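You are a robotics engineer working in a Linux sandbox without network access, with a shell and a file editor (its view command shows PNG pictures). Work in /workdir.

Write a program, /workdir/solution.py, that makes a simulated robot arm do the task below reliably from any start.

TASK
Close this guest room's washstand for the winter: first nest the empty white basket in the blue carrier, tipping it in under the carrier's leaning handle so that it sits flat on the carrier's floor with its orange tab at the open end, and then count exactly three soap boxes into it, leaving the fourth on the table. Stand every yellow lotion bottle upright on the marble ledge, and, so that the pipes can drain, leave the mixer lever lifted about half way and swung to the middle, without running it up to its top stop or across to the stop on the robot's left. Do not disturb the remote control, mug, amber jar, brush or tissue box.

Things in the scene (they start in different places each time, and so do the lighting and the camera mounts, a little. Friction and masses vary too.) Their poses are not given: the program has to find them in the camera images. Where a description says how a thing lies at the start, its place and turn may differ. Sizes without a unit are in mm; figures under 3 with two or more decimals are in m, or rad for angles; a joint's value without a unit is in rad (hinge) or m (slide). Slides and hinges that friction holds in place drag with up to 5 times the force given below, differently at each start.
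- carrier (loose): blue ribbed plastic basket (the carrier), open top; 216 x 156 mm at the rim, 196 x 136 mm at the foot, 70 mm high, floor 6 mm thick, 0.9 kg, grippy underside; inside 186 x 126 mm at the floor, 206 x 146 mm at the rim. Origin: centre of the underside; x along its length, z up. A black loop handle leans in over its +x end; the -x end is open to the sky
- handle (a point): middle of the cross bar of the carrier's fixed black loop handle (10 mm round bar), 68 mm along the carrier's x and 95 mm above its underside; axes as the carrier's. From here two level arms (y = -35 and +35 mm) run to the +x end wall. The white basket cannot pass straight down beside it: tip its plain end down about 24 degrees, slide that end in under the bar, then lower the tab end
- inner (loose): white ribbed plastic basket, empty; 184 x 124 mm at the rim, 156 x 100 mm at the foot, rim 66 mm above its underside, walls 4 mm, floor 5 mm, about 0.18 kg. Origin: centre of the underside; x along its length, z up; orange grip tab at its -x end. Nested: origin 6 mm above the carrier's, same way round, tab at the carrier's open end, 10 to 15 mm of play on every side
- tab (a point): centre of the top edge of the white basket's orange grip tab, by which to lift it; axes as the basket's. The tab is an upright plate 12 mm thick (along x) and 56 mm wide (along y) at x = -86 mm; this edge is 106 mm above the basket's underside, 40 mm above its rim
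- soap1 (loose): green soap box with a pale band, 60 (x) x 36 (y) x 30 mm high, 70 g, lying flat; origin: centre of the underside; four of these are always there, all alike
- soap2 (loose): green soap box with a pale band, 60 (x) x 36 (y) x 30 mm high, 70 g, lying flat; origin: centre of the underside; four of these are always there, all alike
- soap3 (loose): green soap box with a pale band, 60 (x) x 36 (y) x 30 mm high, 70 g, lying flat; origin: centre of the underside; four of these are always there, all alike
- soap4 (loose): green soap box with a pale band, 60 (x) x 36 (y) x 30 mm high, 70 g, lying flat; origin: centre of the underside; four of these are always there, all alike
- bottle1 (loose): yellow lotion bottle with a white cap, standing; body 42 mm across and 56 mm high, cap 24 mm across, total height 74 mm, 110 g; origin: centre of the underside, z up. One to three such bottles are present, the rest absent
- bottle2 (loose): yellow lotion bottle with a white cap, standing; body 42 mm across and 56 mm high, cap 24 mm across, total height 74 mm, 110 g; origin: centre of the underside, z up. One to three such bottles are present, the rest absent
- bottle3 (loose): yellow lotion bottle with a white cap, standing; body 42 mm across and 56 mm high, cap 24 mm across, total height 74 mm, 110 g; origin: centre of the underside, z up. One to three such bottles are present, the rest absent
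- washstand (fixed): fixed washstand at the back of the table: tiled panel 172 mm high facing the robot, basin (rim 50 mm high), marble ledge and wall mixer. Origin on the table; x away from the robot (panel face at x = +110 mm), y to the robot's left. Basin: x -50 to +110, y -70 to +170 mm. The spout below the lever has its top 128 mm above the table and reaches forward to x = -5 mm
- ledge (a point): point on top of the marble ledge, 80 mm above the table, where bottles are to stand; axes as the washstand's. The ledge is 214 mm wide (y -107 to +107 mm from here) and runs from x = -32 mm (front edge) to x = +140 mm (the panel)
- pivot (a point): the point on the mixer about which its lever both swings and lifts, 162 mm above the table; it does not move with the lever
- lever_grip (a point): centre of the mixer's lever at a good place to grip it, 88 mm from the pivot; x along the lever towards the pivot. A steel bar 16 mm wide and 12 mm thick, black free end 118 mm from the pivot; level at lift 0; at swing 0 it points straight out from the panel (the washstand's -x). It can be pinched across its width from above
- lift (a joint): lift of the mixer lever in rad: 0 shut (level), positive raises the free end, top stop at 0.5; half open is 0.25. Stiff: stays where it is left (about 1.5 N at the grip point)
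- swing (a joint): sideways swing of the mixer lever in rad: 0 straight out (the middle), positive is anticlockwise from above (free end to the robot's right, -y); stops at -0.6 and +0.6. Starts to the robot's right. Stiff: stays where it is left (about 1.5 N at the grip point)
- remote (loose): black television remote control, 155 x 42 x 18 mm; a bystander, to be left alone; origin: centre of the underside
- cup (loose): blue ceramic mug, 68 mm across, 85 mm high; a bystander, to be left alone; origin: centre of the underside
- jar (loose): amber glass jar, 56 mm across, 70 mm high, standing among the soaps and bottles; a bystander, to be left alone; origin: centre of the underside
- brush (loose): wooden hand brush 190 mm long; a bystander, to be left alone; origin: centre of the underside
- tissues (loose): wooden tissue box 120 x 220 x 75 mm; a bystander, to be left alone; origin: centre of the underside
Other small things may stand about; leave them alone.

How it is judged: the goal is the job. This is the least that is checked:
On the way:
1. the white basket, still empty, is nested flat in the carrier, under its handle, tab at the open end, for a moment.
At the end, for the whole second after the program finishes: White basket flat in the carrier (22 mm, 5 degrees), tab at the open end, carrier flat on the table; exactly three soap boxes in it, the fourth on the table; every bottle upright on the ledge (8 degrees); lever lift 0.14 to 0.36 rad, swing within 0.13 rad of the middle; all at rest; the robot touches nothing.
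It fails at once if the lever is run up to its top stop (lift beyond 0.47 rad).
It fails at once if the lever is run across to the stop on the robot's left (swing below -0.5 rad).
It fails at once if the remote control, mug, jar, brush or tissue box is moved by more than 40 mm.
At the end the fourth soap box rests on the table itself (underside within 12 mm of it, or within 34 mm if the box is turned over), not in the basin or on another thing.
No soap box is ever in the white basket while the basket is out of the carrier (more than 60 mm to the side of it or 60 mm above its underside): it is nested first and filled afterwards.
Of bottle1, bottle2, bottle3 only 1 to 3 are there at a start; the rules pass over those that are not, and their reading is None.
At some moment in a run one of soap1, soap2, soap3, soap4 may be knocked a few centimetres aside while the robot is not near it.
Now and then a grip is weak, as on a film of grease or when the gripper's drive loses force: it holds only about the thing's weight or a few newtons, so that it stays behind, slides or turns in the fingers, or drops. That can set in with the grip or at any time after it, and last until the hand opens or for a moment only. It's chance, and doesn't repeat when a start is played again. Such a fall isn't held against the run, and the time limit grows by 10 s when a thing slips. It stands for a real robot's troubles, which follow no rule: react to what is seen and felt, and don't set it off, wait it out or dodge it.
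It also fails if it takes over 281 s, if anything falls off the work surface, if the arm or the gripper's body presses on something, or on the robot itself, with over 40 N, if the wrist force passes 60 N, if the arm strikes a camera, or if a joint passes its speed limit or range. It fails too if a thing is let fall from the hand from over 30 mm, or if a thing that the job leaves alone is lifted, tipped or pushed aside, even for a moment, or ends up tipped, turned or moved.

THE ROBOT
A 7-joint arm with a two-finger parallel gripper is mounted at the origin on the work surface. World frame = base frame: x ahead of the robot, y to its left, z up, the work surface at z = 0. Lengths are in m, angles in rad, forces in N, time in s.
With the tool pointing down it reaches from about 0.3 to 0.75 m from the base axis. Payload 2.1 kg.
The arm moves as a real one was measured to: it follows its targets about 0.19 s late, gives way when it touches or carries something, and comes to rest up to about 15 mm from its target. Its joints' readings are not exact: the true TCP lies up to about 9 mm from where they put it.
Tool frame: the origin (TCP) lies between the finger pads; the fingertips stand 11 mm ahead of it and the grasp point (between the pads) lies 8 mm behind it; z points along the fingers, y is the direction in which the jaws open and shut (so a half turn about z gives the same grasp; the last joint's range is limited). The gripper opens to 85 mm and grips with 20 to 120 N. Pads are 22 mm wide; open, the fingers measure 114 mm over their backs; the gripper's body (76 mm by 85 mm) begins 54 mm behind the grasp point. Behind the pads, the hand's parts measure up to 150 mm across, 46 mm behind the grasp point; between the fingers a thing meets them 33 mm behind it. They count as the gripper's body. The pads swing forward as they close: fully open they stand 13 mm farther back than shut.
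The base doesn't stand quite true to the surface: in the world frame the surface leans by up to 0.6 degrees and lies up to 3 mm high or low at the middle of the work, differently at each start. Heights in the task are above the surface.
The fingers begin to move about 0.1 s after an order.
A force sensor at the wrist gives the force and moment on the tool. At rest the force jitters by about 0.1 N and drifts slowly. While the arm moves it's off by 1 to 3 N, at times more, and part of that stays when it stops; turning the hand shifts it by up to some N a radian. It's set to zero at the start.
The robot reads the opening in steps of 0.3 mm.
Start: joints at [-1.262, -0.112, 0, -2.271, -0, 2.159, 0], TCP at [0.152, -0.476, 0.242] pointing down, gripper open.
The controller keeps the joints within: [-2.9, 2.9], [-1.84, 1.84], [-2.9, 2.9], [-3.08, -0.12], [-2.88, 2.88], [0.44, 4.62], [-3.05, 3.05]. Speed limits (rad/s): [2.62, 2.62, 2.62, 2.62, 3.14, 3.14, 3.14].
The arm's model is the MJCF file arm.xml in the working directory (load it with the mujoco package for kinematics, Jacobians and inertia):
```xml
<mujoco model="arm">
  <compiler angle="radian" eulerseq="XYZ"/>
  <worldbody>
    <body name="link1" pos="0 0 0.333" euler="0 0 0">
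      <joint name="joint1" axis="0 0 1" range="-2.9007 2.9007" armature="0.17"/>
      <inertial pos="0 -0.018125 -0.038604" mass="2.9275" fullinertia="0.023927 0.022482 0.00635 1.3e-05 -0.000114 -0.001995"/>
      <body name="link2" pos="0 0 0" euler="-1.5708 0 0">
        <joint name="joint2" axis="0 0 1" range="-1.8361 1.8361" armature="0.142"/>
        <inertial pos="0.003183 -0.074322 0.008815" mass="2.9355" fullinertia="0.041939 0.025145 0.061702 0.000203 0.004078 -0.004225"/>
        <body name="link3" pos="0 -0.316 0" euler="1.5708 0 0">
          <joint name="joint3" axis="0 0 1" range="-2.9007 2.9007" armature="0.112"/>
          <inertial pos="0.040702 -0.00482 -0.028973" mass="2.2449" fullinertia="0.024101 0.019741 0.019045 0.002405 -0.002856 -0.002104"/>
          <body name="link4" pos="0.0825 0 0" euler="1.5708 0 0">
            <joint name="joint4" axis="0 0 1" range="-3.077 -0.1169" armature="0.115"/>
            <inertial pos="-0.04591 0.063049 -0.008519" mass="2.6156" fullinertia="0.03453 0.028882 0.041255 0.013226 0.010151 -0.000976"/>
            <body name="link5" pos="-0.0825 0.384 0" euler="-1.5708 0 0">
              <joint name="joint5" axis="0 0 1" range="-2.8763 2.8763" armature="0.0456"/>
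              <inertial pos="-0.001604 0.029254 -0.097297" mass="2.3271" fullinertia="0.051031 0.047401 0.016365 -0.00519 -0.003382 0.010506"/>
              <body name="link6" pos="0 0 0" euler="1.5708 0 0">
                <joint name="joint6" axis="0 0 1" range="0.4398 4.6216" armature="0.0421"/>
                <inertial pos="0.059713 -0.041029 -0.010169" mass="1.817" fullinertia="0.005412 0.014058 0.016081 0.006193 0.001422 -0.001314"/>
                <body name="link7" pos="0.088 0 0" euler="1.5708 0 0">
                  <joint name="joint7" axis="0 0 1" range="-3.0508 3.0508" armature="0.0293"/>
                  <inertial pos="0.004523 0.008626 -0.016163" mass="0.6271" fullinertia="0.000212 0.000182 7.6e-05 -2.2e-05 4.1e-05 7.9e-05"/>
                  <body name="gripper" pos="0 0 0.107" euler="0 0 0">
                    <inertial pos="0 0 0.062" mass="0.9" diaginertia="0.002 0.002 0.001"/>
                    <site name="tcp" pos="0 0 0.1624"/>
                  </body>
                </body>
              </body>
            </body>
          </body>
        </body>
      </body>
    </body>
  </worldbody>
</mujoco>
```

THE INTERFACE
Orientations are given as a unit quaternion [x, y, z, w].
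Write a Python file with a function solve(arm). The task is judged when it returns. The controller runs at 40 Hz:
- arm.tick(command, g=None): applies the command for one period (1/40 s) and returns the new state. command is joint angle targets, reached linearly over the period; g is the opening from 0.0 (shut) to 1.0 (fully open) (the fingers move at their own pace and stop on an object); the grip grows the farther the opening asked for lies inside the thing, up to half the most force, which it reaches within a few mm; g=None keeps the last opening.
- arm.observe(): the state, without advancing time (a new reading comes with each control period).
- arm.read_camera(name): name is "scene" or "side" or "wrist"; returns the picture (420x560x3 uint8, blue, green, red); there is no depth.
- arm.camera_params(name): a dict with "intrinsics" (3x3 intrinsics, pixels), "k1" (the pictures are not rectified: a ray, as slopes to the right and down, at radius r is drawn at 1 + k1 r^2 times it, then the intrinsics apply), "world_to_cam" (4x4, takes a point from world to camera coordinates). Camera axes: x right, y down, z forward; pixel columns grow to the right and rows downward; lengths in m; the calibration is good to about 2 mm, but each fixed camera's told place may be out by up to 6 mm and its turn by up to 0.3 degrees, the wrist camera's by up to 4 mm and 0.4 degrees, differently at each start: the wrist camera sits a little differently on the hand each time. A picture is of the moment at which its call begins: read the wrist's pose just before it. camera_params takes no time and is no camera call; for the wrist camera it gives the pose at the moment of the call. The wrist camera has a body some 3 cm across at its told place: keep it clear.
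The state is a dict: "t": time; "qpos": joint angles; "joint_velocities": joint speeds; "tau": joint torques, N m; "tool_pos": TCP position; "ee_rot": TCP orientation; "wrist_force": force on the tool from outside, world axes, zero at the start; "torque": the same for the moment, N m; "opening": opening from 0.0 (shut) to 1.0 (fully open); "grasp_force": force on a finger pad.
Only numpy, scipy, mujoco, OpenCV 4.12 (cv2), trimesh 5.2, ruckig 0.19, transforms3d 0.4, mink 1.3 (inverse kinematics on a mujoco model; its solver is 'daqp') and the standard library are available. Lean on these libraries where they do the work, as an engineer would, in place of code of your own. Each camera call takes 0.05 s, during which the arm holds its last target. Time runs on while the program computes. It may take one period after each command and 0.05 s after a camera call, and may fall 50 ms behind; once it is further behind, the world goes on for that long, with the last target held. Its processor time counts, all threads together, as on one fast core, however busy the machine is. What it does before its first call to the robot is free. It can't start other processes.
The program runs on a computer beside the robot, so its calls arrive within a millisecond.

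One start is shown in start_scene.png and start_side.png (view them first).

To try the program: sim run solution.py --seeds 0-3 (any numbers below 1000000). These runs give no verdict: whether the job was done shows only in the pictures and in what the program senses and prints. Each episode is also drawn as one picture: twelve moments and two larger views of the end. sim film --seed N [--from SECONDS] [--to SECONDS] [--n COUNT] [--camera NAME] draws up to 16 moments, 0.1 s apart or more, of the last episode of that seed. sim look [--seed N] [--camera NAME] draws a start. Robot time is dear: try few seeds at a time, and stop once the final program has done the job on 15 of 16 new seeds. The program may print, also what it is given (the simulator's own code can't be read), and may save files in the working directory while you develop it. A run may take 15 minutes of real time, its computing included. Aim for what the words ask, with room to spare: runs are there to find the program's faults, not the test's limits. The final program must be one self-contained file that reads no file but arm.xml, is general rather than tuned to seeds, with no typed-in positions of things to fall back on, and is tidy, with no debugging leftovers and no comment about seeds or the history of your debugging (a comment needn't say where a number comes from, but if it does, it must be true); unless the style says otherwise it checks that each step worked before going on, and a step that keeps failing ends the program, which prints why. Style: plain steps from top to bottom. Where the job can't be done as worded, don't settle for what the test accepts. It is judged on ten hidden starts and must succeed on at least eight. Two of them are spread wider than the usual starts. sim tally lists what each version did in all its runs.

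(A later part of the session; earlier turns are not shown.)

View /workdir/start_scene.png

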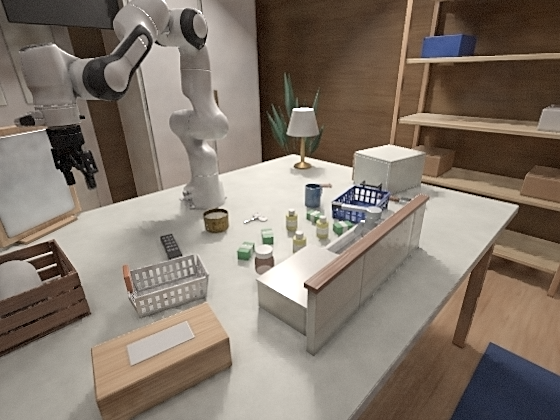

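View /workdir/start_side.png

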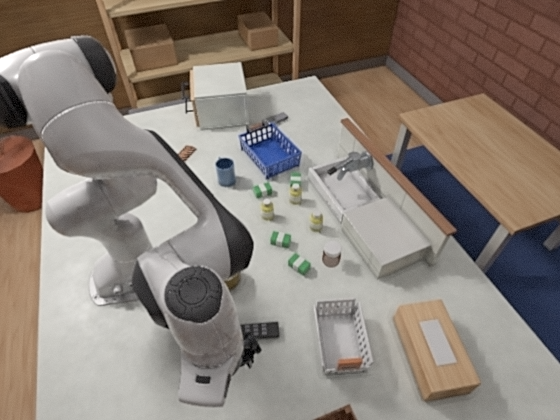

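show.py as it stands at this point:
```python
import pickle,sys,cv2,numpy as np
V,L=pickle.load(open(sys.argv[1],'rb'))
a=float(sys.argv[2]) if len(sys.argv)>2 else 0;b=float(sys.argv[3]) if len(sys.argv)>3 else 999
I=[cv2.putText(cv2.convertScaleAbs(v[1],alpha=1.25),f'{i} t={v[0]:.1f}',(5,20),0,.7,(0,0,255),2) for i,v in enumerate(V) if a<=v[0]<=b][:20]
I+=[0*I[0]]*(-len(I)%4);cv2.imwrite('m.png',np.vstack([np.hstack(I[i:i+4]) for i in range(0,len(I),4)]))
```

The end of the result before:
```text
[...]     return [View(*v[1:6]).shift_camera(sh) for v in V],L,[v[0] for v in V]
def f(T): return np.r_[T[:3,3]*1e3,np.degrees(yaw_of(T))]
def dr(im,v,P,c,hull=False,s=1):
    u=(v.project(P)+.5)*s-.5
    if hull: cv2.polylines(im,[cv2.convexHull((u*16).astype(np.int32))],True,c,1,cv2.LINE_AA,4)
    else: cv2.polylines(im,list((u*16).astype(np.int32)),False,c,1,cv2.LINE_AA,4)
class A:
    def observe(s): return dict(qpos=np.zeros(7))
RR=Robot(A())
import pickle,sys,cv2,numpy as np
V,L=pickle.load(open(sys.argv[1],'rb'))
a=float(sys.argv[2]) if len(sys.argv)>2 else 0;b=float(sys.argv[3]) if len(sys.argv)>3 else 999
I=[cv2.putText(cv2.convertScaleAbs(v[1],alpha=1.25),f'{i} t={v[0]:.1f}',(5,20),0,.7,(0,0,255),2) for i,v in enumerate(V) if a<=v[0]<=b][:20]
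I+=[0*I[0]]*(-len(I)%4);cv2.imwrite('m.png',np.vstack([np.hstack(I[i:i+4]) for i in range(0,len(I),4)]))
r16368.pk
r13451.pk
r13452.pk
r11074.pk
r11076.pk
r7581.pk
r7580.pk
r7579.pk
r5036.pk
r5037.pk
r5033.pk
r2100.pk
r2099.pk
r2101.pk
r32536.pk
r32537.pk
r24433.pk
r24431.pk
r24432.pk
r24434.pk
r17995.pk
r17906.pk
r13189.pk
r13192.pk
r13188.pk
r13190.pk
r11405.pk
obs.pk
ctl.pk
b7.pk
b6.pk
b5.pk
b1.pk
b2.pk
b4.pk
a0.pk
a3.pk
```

```bash
cd /workdir && cat > probe_tail.py <<'E'

def _solve(arm):
    robot = Robot(arm)
    views = survey(robot, TABLE_SURVEY) + survey(robot, STAND_SURVEY)
    robot.camera_shift = calibrate_camera(views)
    survey(robot, MIDDLE_SURVEY)
    for x, y, yaw in [(0.52,0.12,0),(0.52,0.12,1.5),(0.5,0.03,1.5),(0.5,0.03,-1),(0.57,-0.03,0.5),(0.57,-0.08,-1.5)]:
        robot.look_from(pose(x, y, 0.2, yaw))
E
cat dev.py probe_tail.py > t3.py; sim run t3.py --seeds 16 | head -8; sim run dev.py --seeds 18
```

```text
seed 16: ran (34.5 s)
  peaks (forces smoothed over 0.04 s; joint_speed as a share of its limit): {'wrist_N': 1.7, 'joint_speed': 0.58}
  printed:
    data/r4318.pk
seed 16 drawn, picture: /workdir/pics/film_48_16.png
1 run
seed 18: ran (196.66 s, 3.93 s of it while the program computed)
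  peaks (forces smoothed over 0.04 s; joint_speed as a share of its limit): {'wrist_N': 13.03, 'joint_speed': 0.57}
  printed:
    data/r5239.pk
    [ 39.7] grip True w=11.2 F=59 room=nan lean=0.00
    [ 39.7- 39.9] tab_rows -> [ 53. 227.]
    [ 44.8- 45.7] tab_rows -> [ 53. 227.]
    [ 36.2- 54.8] tip_in -> 
    nested? [-5.968 -0.062  4.767] [-0.3  0. ]
    [ 27.8- 58.2] nest_basket -> 
    [ 63.9] grip True w=40.4 F=61 room=32.8 lean=0.00
    [ 71.3] set down at 1.6
    [ 81.0] grip True w=40.4 F=61 room=32.7 lean=0.00
    [ 89.3] set down at 2.3
    [ 58.2- 99.9] shelve_bottles -> 
    The grip feels weak; gripping again.
    [108.1] grip True w=58.5 F=68 room=50.0 lean=0.00
    [116.0] set down at 4.5
    [127.7] grip True w=58.5 F=67 room=11.3 lean=0.25
    [135.3] set down at 8.4
    [147.9] grip True w=34.8 F=61 room=18.6 lean=0.00
    [153.6] set down at 3.5
    [144.6-155.9] move_aside -> 1.0
    [162.0] grip True w=58.5 F=68 room=34.2 lean=0.00
    [168.7] set down at 4.9
    [ 99.9-179.5] pack_soaps -> 
    [187.6] grip True w=14.6 F=65 room=nan lean=0.17
    Done: basket nested, 3 soap boxes in it, 2 bottle(s) on the ledge, lever at swing 0.00 and lift 0.23 rad.
    weak at [106 148]
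seed 18 drawn, picture: /workdir/pics/film_49_18.png
1 run
```

```bash
cd /workdir && python show.py data/r4318.pk && cp m.png m16.png && python show.py data/r5239.pk 90 160
```

View /workdir/m16.png

View /workdir/m.png

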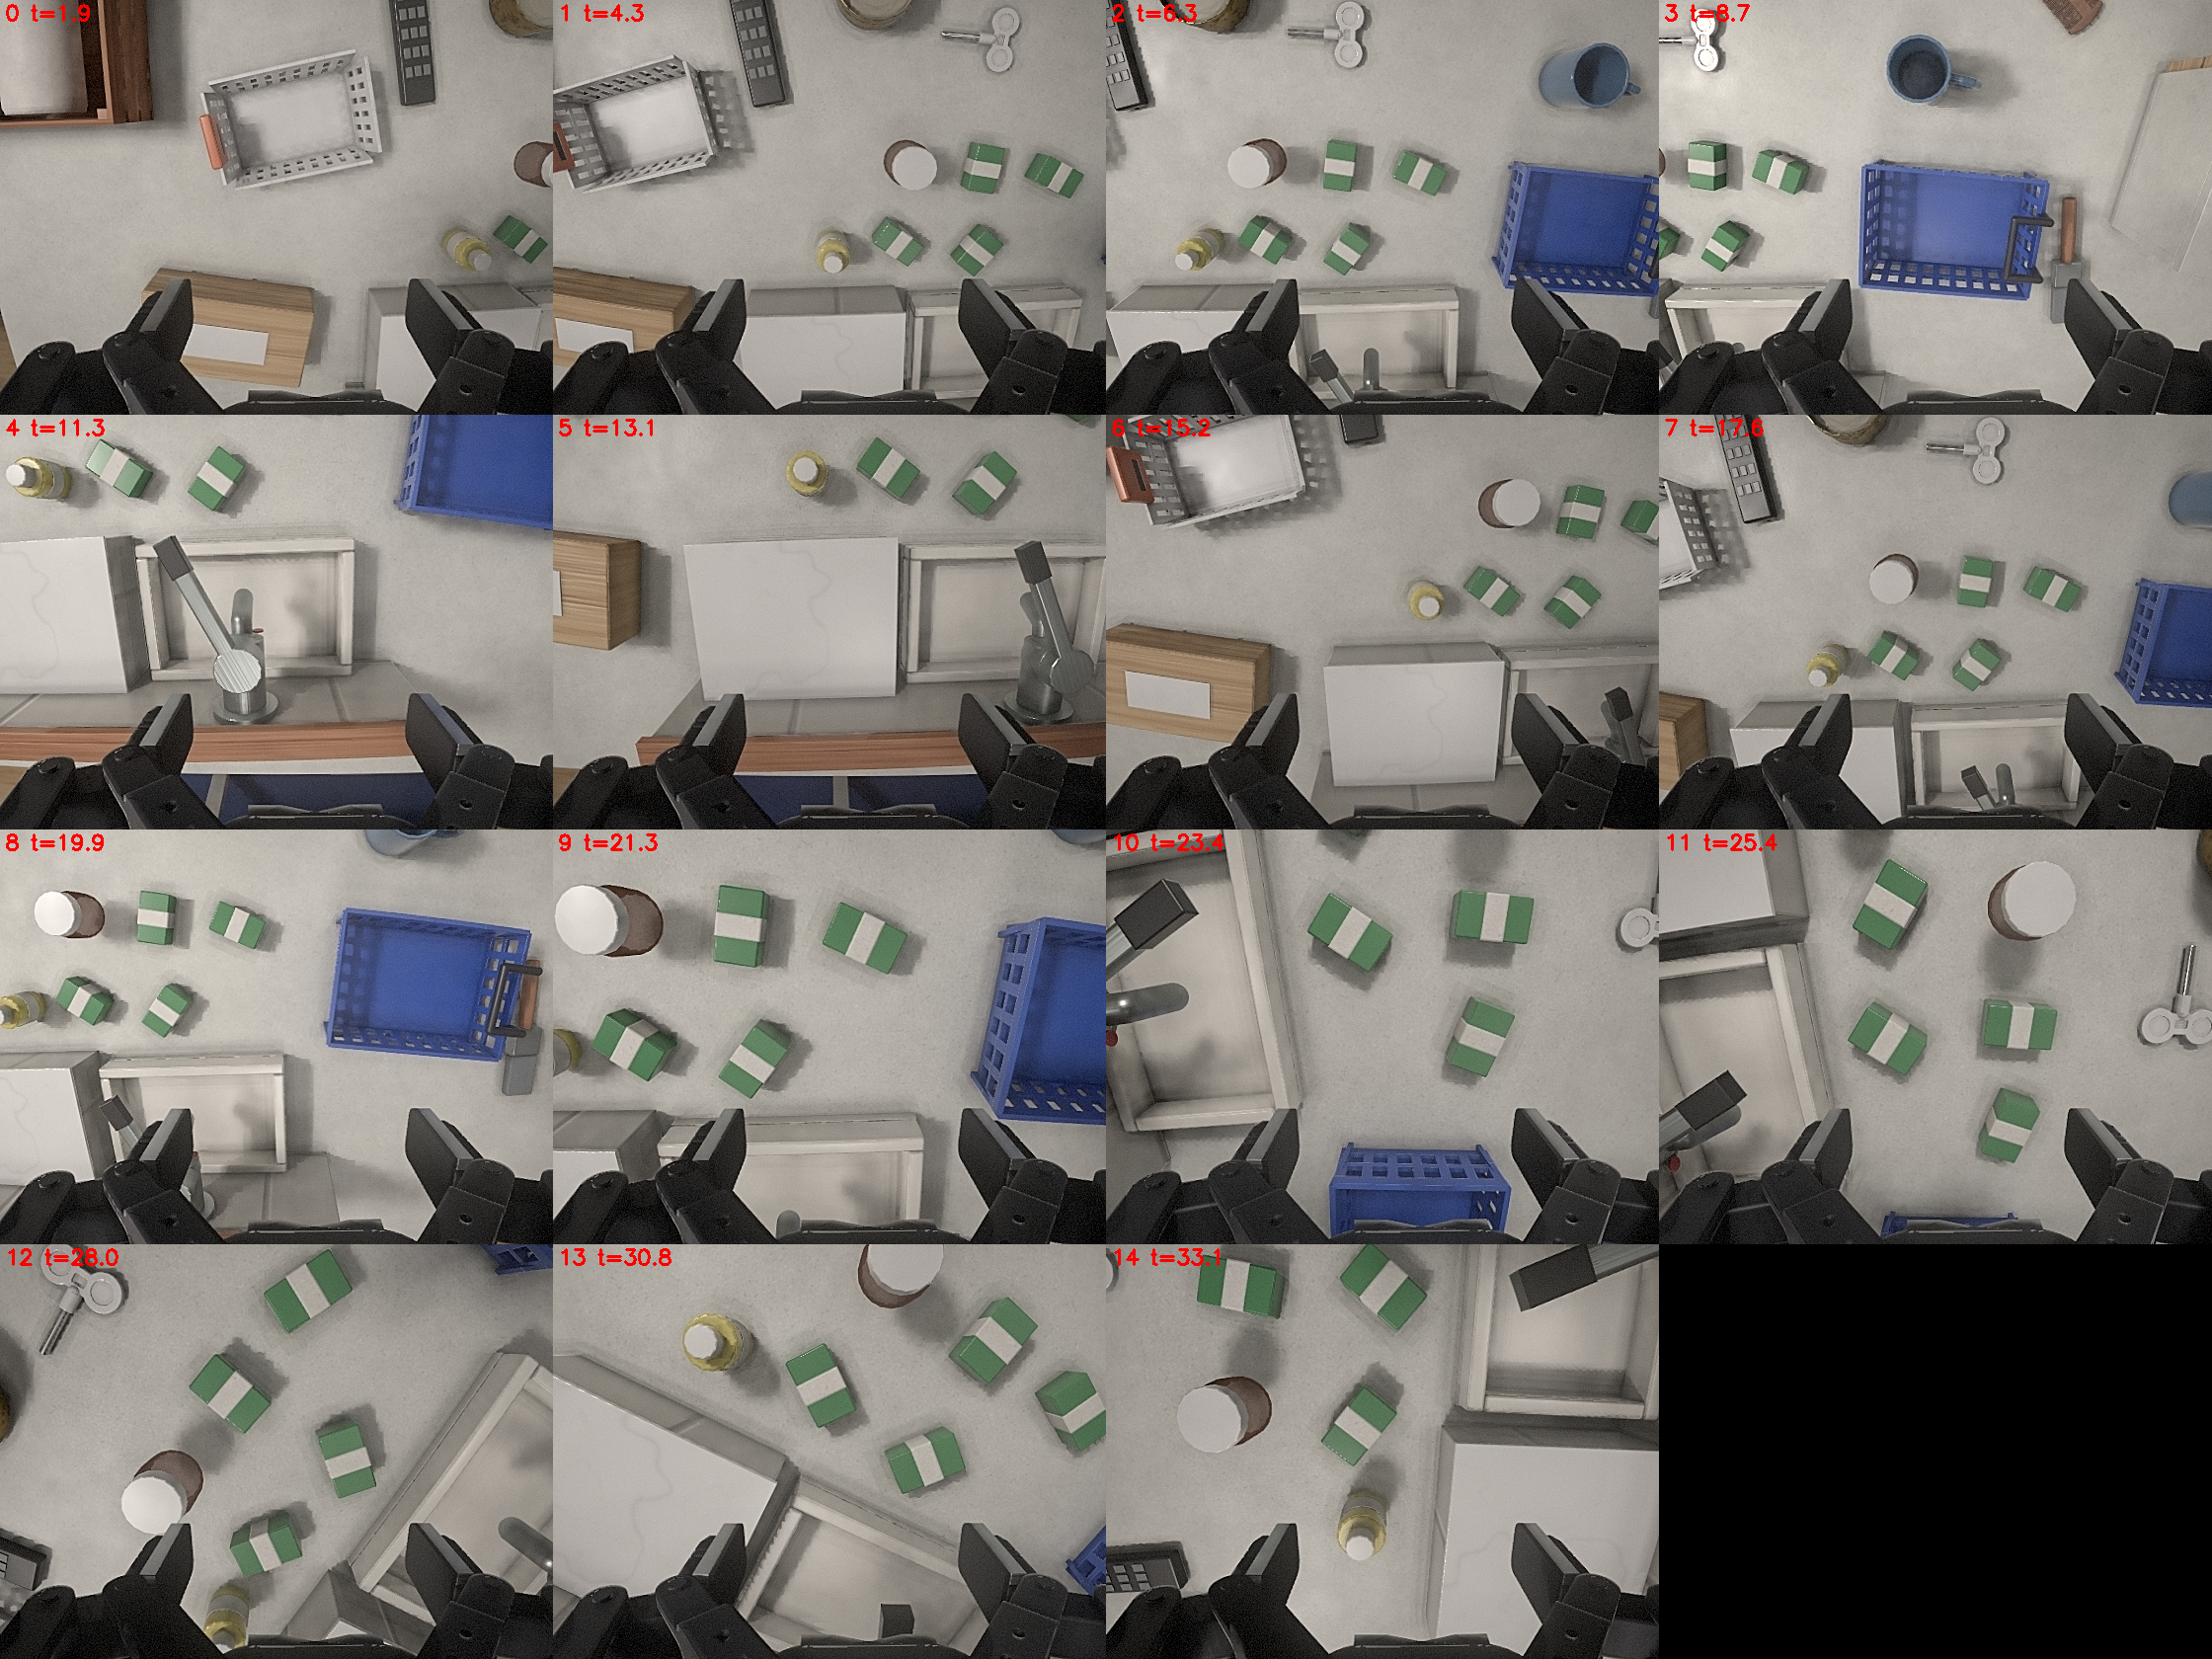

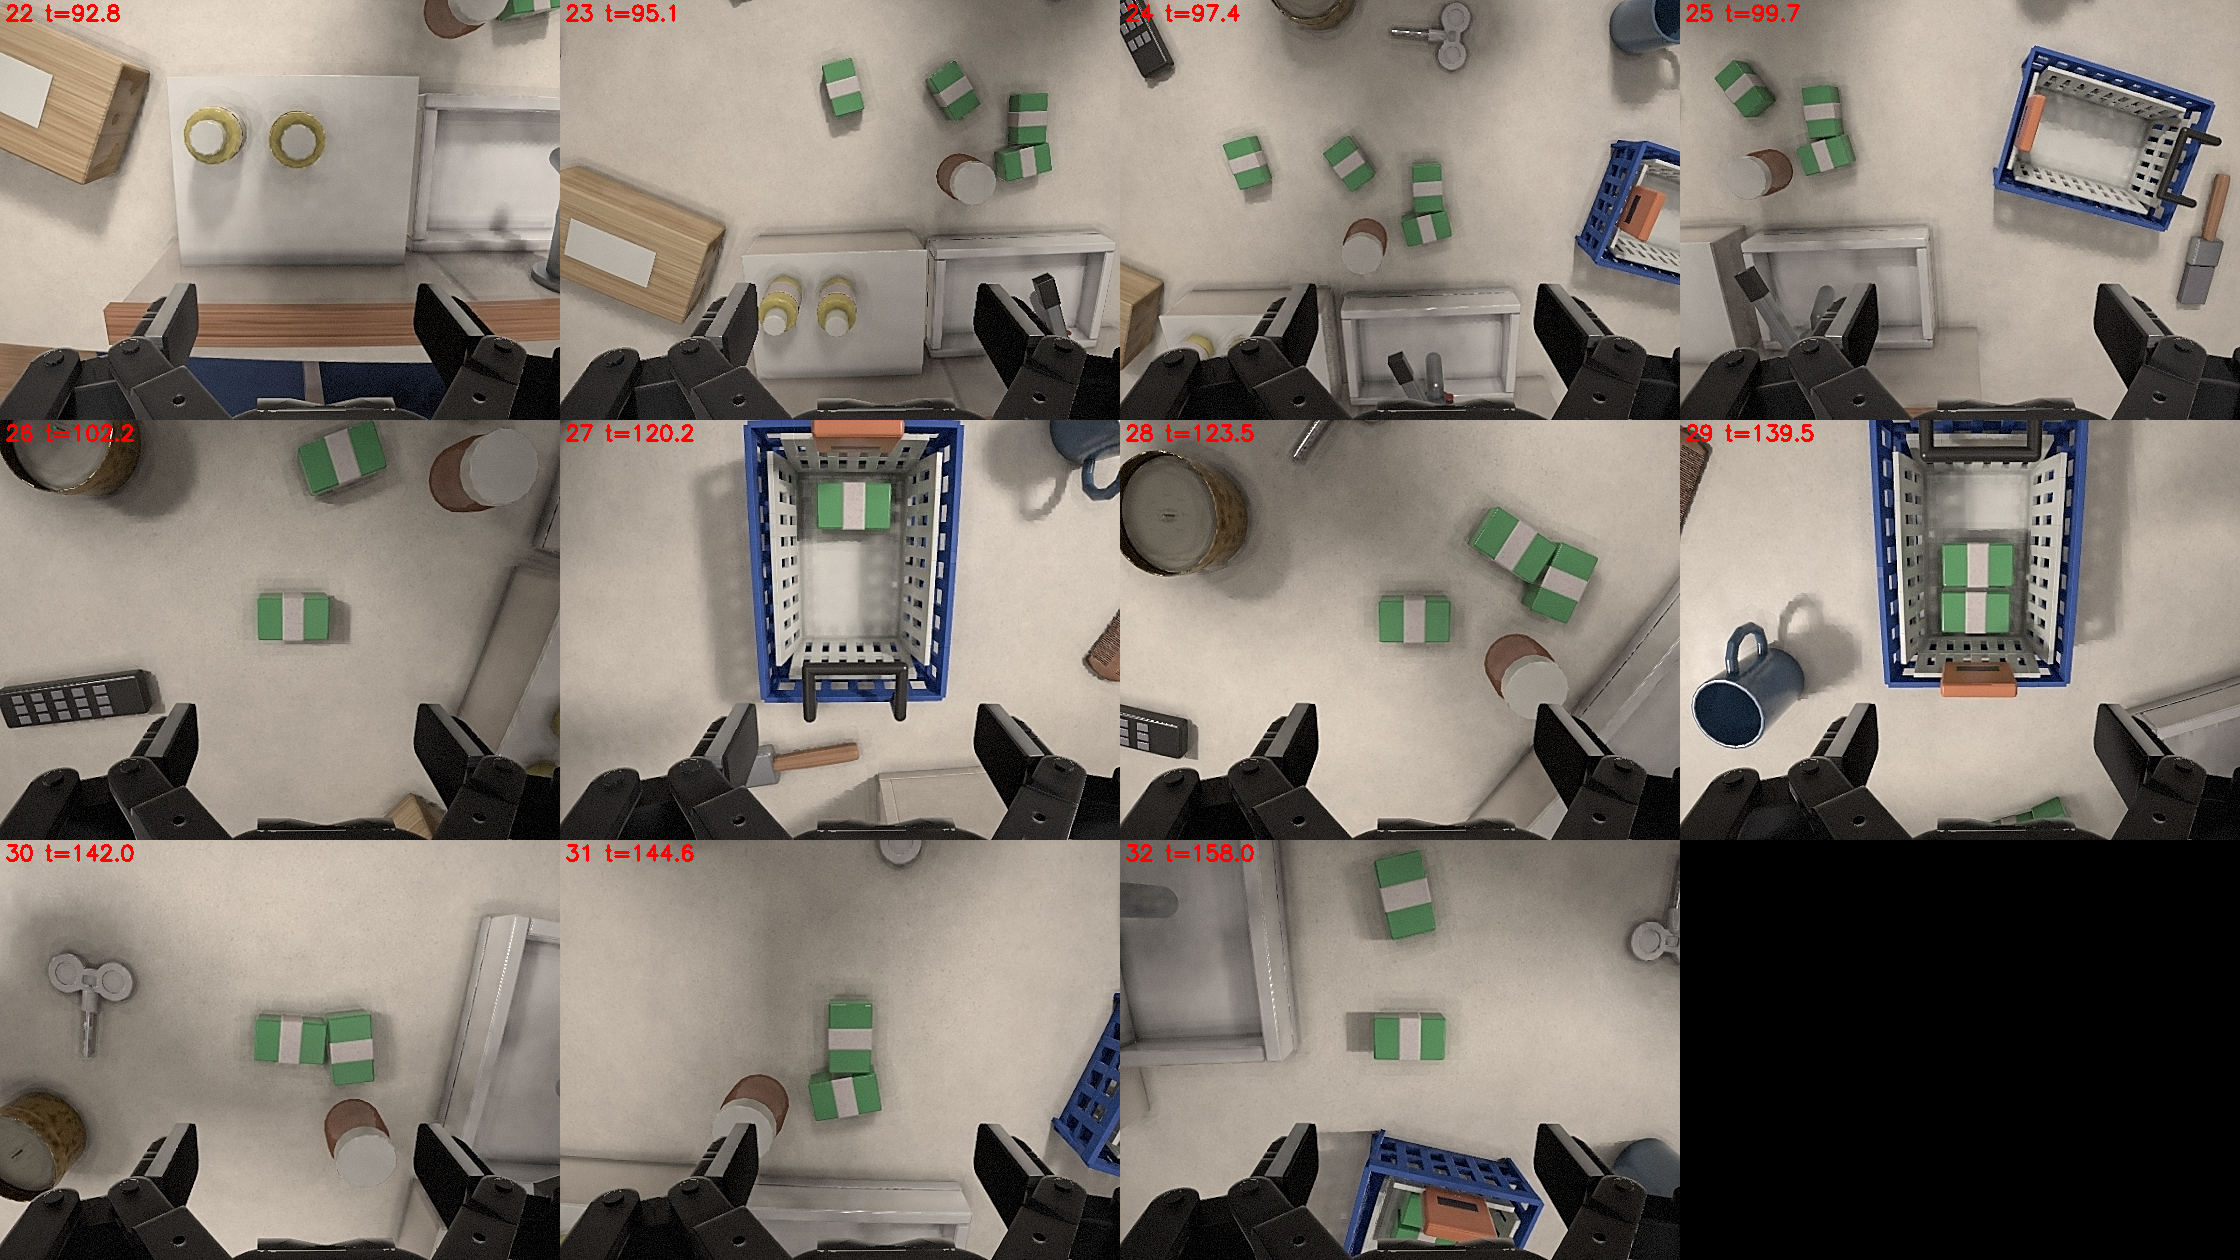

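```bash
cd /workdir && cat > d1.py <<'E'
exec(open('off.py').read())
def dbg(views,z,zs):
    def template(x, y):
        return (np.abs(x) > 11) & (np.abs(x) < 29) & (np.abs(y) < 17), (np.abs(x) < 7) & (np.abs(y) < 17)
    places = match(plan_view(views, "green", z + 0.03), template, np.arange(18) * np.pi / 18, 0.3, 30 * MM, 10)
    n=len(match(plan_view(views, "green", z + 0.03), template, np.arange(18) * np.pi / 18, 0.5, 30 * MM, 10))
    green_ends = MM * np.array([[x, y, 30] for x in (-24, -16, 16, 24) for y in (-11, 0, 11)])
    for k,(x,y,yaw) in enumerate(places):
        T,e=fit_outline(views, "green", SOAP, pose(x, y, z, yaw), z_spread=zs)
        print('  ',k<n,f(pose(x,y,z,yaw)),f(T),round(e,2),round(share(views,'green',apply(T,green_ends)),2))
V,L,t=load(4318)
print(pickle.load(open('data/r4318.pk','rb'))[0][-1][6]*1e3)
dbg(V[:6],0,4*MM)
for i in range(15):
    print(i); 
    for T in find_soaps([V[i]],0): print('   ',f(T))
V,L,t=load(5239)
print(pickle.load(open('data/r5239.pk','rb'))[0][-1][6]*1e3)
dbg(V[:6],0,4*MM);print();dbg(V[:11],0,4*MM);print()
dbg(V[23:26],0,.1*MM)
for i in (28,30,31): print(i);dbg([V[i]],0,.1*MM)
E
python d1.py
```

```text
[-2.2  0.8 -5.2]
   True [436.  38.   0. 170.] [437.3  37.5   1.3 171.8] 0.76 1.0
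   True [552.  42.   0. 140.] [551.3  42.7   2.3 142.6] 1.16 1.0
   True [446. 138.   0.  70.] [446.6 137.8   1.8  65.5] 0.8 1.0
   True [538. -68.   0.  50.] [538.6 -68.1   2.4  54.7] 3.55 0.9
   False [476.  32.   0. 170.] [445.   36.1  -0.5 165.2] 5.39 0.53
   False [398.  44.   0. 170.] [430.7  38.9   2.1 176.6] 5.13 0.87
   False [584.  18.   0. 140.] [556.5  39.2  -1.  143.1] 4.09 0.89
   False [464. 174.   0.  60.] [449.4 145.9  -4.1  52.7] 6.98 0.69
   False [564. -36.   0.  50.] [546.9 -59.5  -7.8  51.1] 9.62 0.57
   False [516.  64.   0. 150.] [546.   46.6   1.8 135.1] 5.39 0.72
0
    [540.1 -65.8  -0.   54. ]
1
    [447.2 138.9  -0.   64.5]
    [438.   38.6  -0.  171.8]
    [539.8 -68.1  -0.   56.7]
2
    [437.6  36.4  -0.  172.6]
    [447.3 138.1  -0.   66.5]
    [538.5 -70.   -0.   56. ]
    [554.   41.8  -0.  139.5]
3
    [437.   37.1  -0.  170.3]
    [551.3  41.5  -0.  143.8]
    [446.3 137.1  -0.   65. ]
4
    [550.9  42.2  -0.  142.5]
5
    [551.5  44.2  -0.  144.3]
    [537.7 -67.6  -0.   54.1]
6
    [552.2  44.1  -0.  143. ]
    [437.5  38.6  -0.  170.9]
    [539.2 -66.9  -0.   54. ]
7
    [437.8  37.8  -0.  170.3]
    [447.2 138.4  -0.   65.7]
    [553.   42.5  -0.  141.3]
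    [540.2 -69.3  -0.   56.8]
8
    [537.9 -69.2  -0.   55.9]
    [446.8 137.8  -0.   65.4]
    [436.9  36.9  -0.  170.8]
    [552.3  41.2  -0.  145.4]
9
    [538.4 -70.   -0.   54.9]
    [446.9 137.4  -0.   65.5]
    [437.3  36.2   0.  171.3]
    [553.5  41.2  -0.  140. ]
10
    [551.3  41.9  -0.  142.9]
    [445.5 138.4  -0.   65.8]
    [435.4  36.3  -0.  169.8]
11
    [538.1 -69.4  -0.   55.4]
    [551.6  42.4  -0.  142.5]
    [446.1 138.   -0.   65.7]
    [436.   38.   -0.  172.9]
12
    [447.  137.7  -0.   66.1]
    [437.3  36.4  -0.  171.1]
    [539.3 -71.   -0.   55.8]
    [554.2  41.3  -0.  140.4]
13
    [446.5 139.1  -0.   66.4]
    [436.8  38.   -0.  172.1]
    [538.2 -68.9  -0.   55.3]
    [552.   43.   -0.  141.3]
14
    [437.3  37.3  -0.  173.1]
    [538.6 -69.9  -0.   54.2]
    [552.1  42.4  -0.  143.6]
[-2.3 -0.4 -6. ]
   True [460.  22.   0.   0.] [460.9  21.6   0.3   4.9] 1.17 1.0
   True [ 428. -206.    0.   20.] [ 428.7 -206.8   -0.2   14.7] 0.9 1.0
   True [430. -74.   0.  40.] [431.1 -75.4   0.1  34.4] 0.95 1.0
   True [500.  12.   0. 150.] [501.4  17.9   2.2 167.2] 5.92 0.67
   False [418.  20.   0.   0.] [454.   20.5   0.7   3.8] 3.79 0.97
   False [464. -54.   0.  30.] [437.1 -71.   -5.4  28.3] 4.4 0.76
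   False [ 466. -194.    0.   20.] [ 436.9 -205.1   -1.    25.3] 5.23 0.57
   False [ 388. -214.    0.   10.] [ 422.3 -208.8   -0.3   13.8] 3.95 0.96
   False [392. -94.   0.  20.] [424.2 -80.5  -4.1  19.9] 6.98 0.74
   False [ 440. -104.    0.  170.] [ 430.4  -78.    -0.5 -152.3] 2.28 1.0

   True [460.  22.   0.   0.] [461.3  21.7   0.5   4.9] 1.63 1.0
   True [430. -76.   0.  40.] [430.8 -75.5   0.   35.4] 0.91 1.0
   True [ 428. -206.    0.   20.] [ 428.9 -206.8    0.    14.5] 1.05 1.0
   True [510.  20.   0. 110.] [509.6  21.8   0.  108.3] 3.69 0.69
   False [464. -54.   0.  30.] [437.6 -71.6  -7.4  29.8] 5.84 0.77
   False [ 466. -194.    0.   20.] [ 437.1 -204.3   -0.6   22.2] 5.23 0.56
   False [ 388. -216.    0.   10.] [ 422.2 -208.7   -0.5   10.6] 4.34 0.88
   False [416.  20.   0.   0.] [454.2  20.8  -0.1   3.6] 3.63 0.98
   False [390. -92.   0.  10.] [423.8 -82.1  -2.3  18.1] 7.2 0.65
   False [452.  52.   0.  30.] [459.3  23.5  -0.1   9.5] 1.68 1.0

   True [460.  22.   0.   0.] [465.1  24.    0.1   7.4] 1.52 0.99
   True [512.  22.   0. 100.] [509.8  22.2   0.  109.7] 1.83 1.0
   True [ 428. -206.    0.   20.] [ 428.7 -206.7   -0.    14.9] 0.88 1.0
   True [430. -74.   0.  30.] [430.5 -75.5   0.   34.9] 0.86 1.0
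   False [ 466. -194.    0.   20.] [ 437.3 -204.6   -0.    30.1] 6.05 0.57
   False [396. -96.   0.  30.] [424.4 -80.3  -0.   24.8] 5.25 0.72
   False [ 390. -218.    0.   20.] [ 420.5 -208.6   -0.    24.8] 5.57 0.68
   False [420.  20.   0.   0.] [453.6  21.8   0.    3.6] 4.02 0.86
   False [468. -56.   0.  20.] [438.4 -70.1  -0.   25.5] 7.71 0.59
   False [504.  62.   0. 100.] [501.5  28.9  -0.   58.1] 3.42 0.88
28
   True [462.  20.   0.   0.] [468.   20.6   0.   -0.6] 2.22 0.9
   True [430. -74.   0.  30.] [431.3 -75.8  -0.   35.2] 0.57 1.0
   True [512.  20.   0. 110.] [508.5  22.1  -0.  111.5] 2.0 1.0
   False [418.  18.   0.   0.] [452.7  19.9  -0.   -6. ] 5.28 0.83
   False [480.  52.   0. 110.] [499.9  25.8  -0.   87. ] 3.03 0.75
   False [518. -18.   0. 100.] [507.9  11.4  -0.  146.6] 3.03 0.83
   False [396. -94.   0.  30.] [425.  -80.9  -0.   21.8] 5.53 0.67
   False [464. -54.   0.  30.] [436.8 -72.5  -0.   37.6] 3.95 0.76
   False [510.  60.   0.  90.] [505.7  26.9  -0.  103.5] 3.19 0.61
   False [484. -12.   0.  50.] [504.5  12.4  -0.  -24.8] 3.7 0.89
30
   True [460.  22.   0.   0.] [463.8  23.6   0.    9.1] 1.72 1.0
   True [512.  22.   0. 100.] [512.7  21.3  -0.  104.6] 1.17 1.0
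   False [420.  22.   0.   0.] [452.6  20.3  -0.   10.7] 5.52 0.6
   False [500.  62.   0. 100.] [508.1  28.   -0.  108.3] 3.44 0.81
   False [526. -16.   0. 110.] [517.   11.2  -0.   86.4] 6.6 0.42
   False [472.  50.   0. 130.] [494.6  30.5  -0.   38.1] 4.02 0.93
   False [530.  56.   0.  40.] [501.8  33.8  -0.   17. ] 5.13 0.83
   False [490.   0.   0. 150.] [500.2  14.5  -0.  150.7] 2.12 0.92
   False [432.  50.   0. 120.] [441.2  19.7  -0.   93.6] 11.84 0.19
   False [436.  -6.   0.  70.] [441.2  19.7  -0.   93.6] 11.89 0.19
31
   True [510.  20.   0. 100.] [509.7  22.   -0.  108.9] 1.5 1.0
   True [460.  20.   0.   0.] [467.3  20.2   0.   -0.2] 2.07 0.89
   False [418.  20.   0.   0.] [454.3  21.6  -0.    0.9] 3.99 0.99
   False [480.  52.   0. 110.] [498.7  26.1  -0.   84.9] 2.73 0.67
   False [518. -18.   0. 100.] [507.9  10.4  -0.  152.4] 3.37 0.85
   False [510.  60.   0.  90.] [503.8  28.7  -0.   77.6] 3.41 0.75
   False [482. -10.   0.  60.] [498.9  17.3  -0.  102. ] 1.78 0.92
   False [434.  -6.   0.  70.] [441.5  20.   -0.   96.6] 11.84 0.34
   False [434.  46.   0. 110.] [441.5  20.   -0.   91.8] 11.83 0.34
   False [544.  -2.   0. 160.] [ 509.5    4.2   -0.  -175.2] 6.59 0.58
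```

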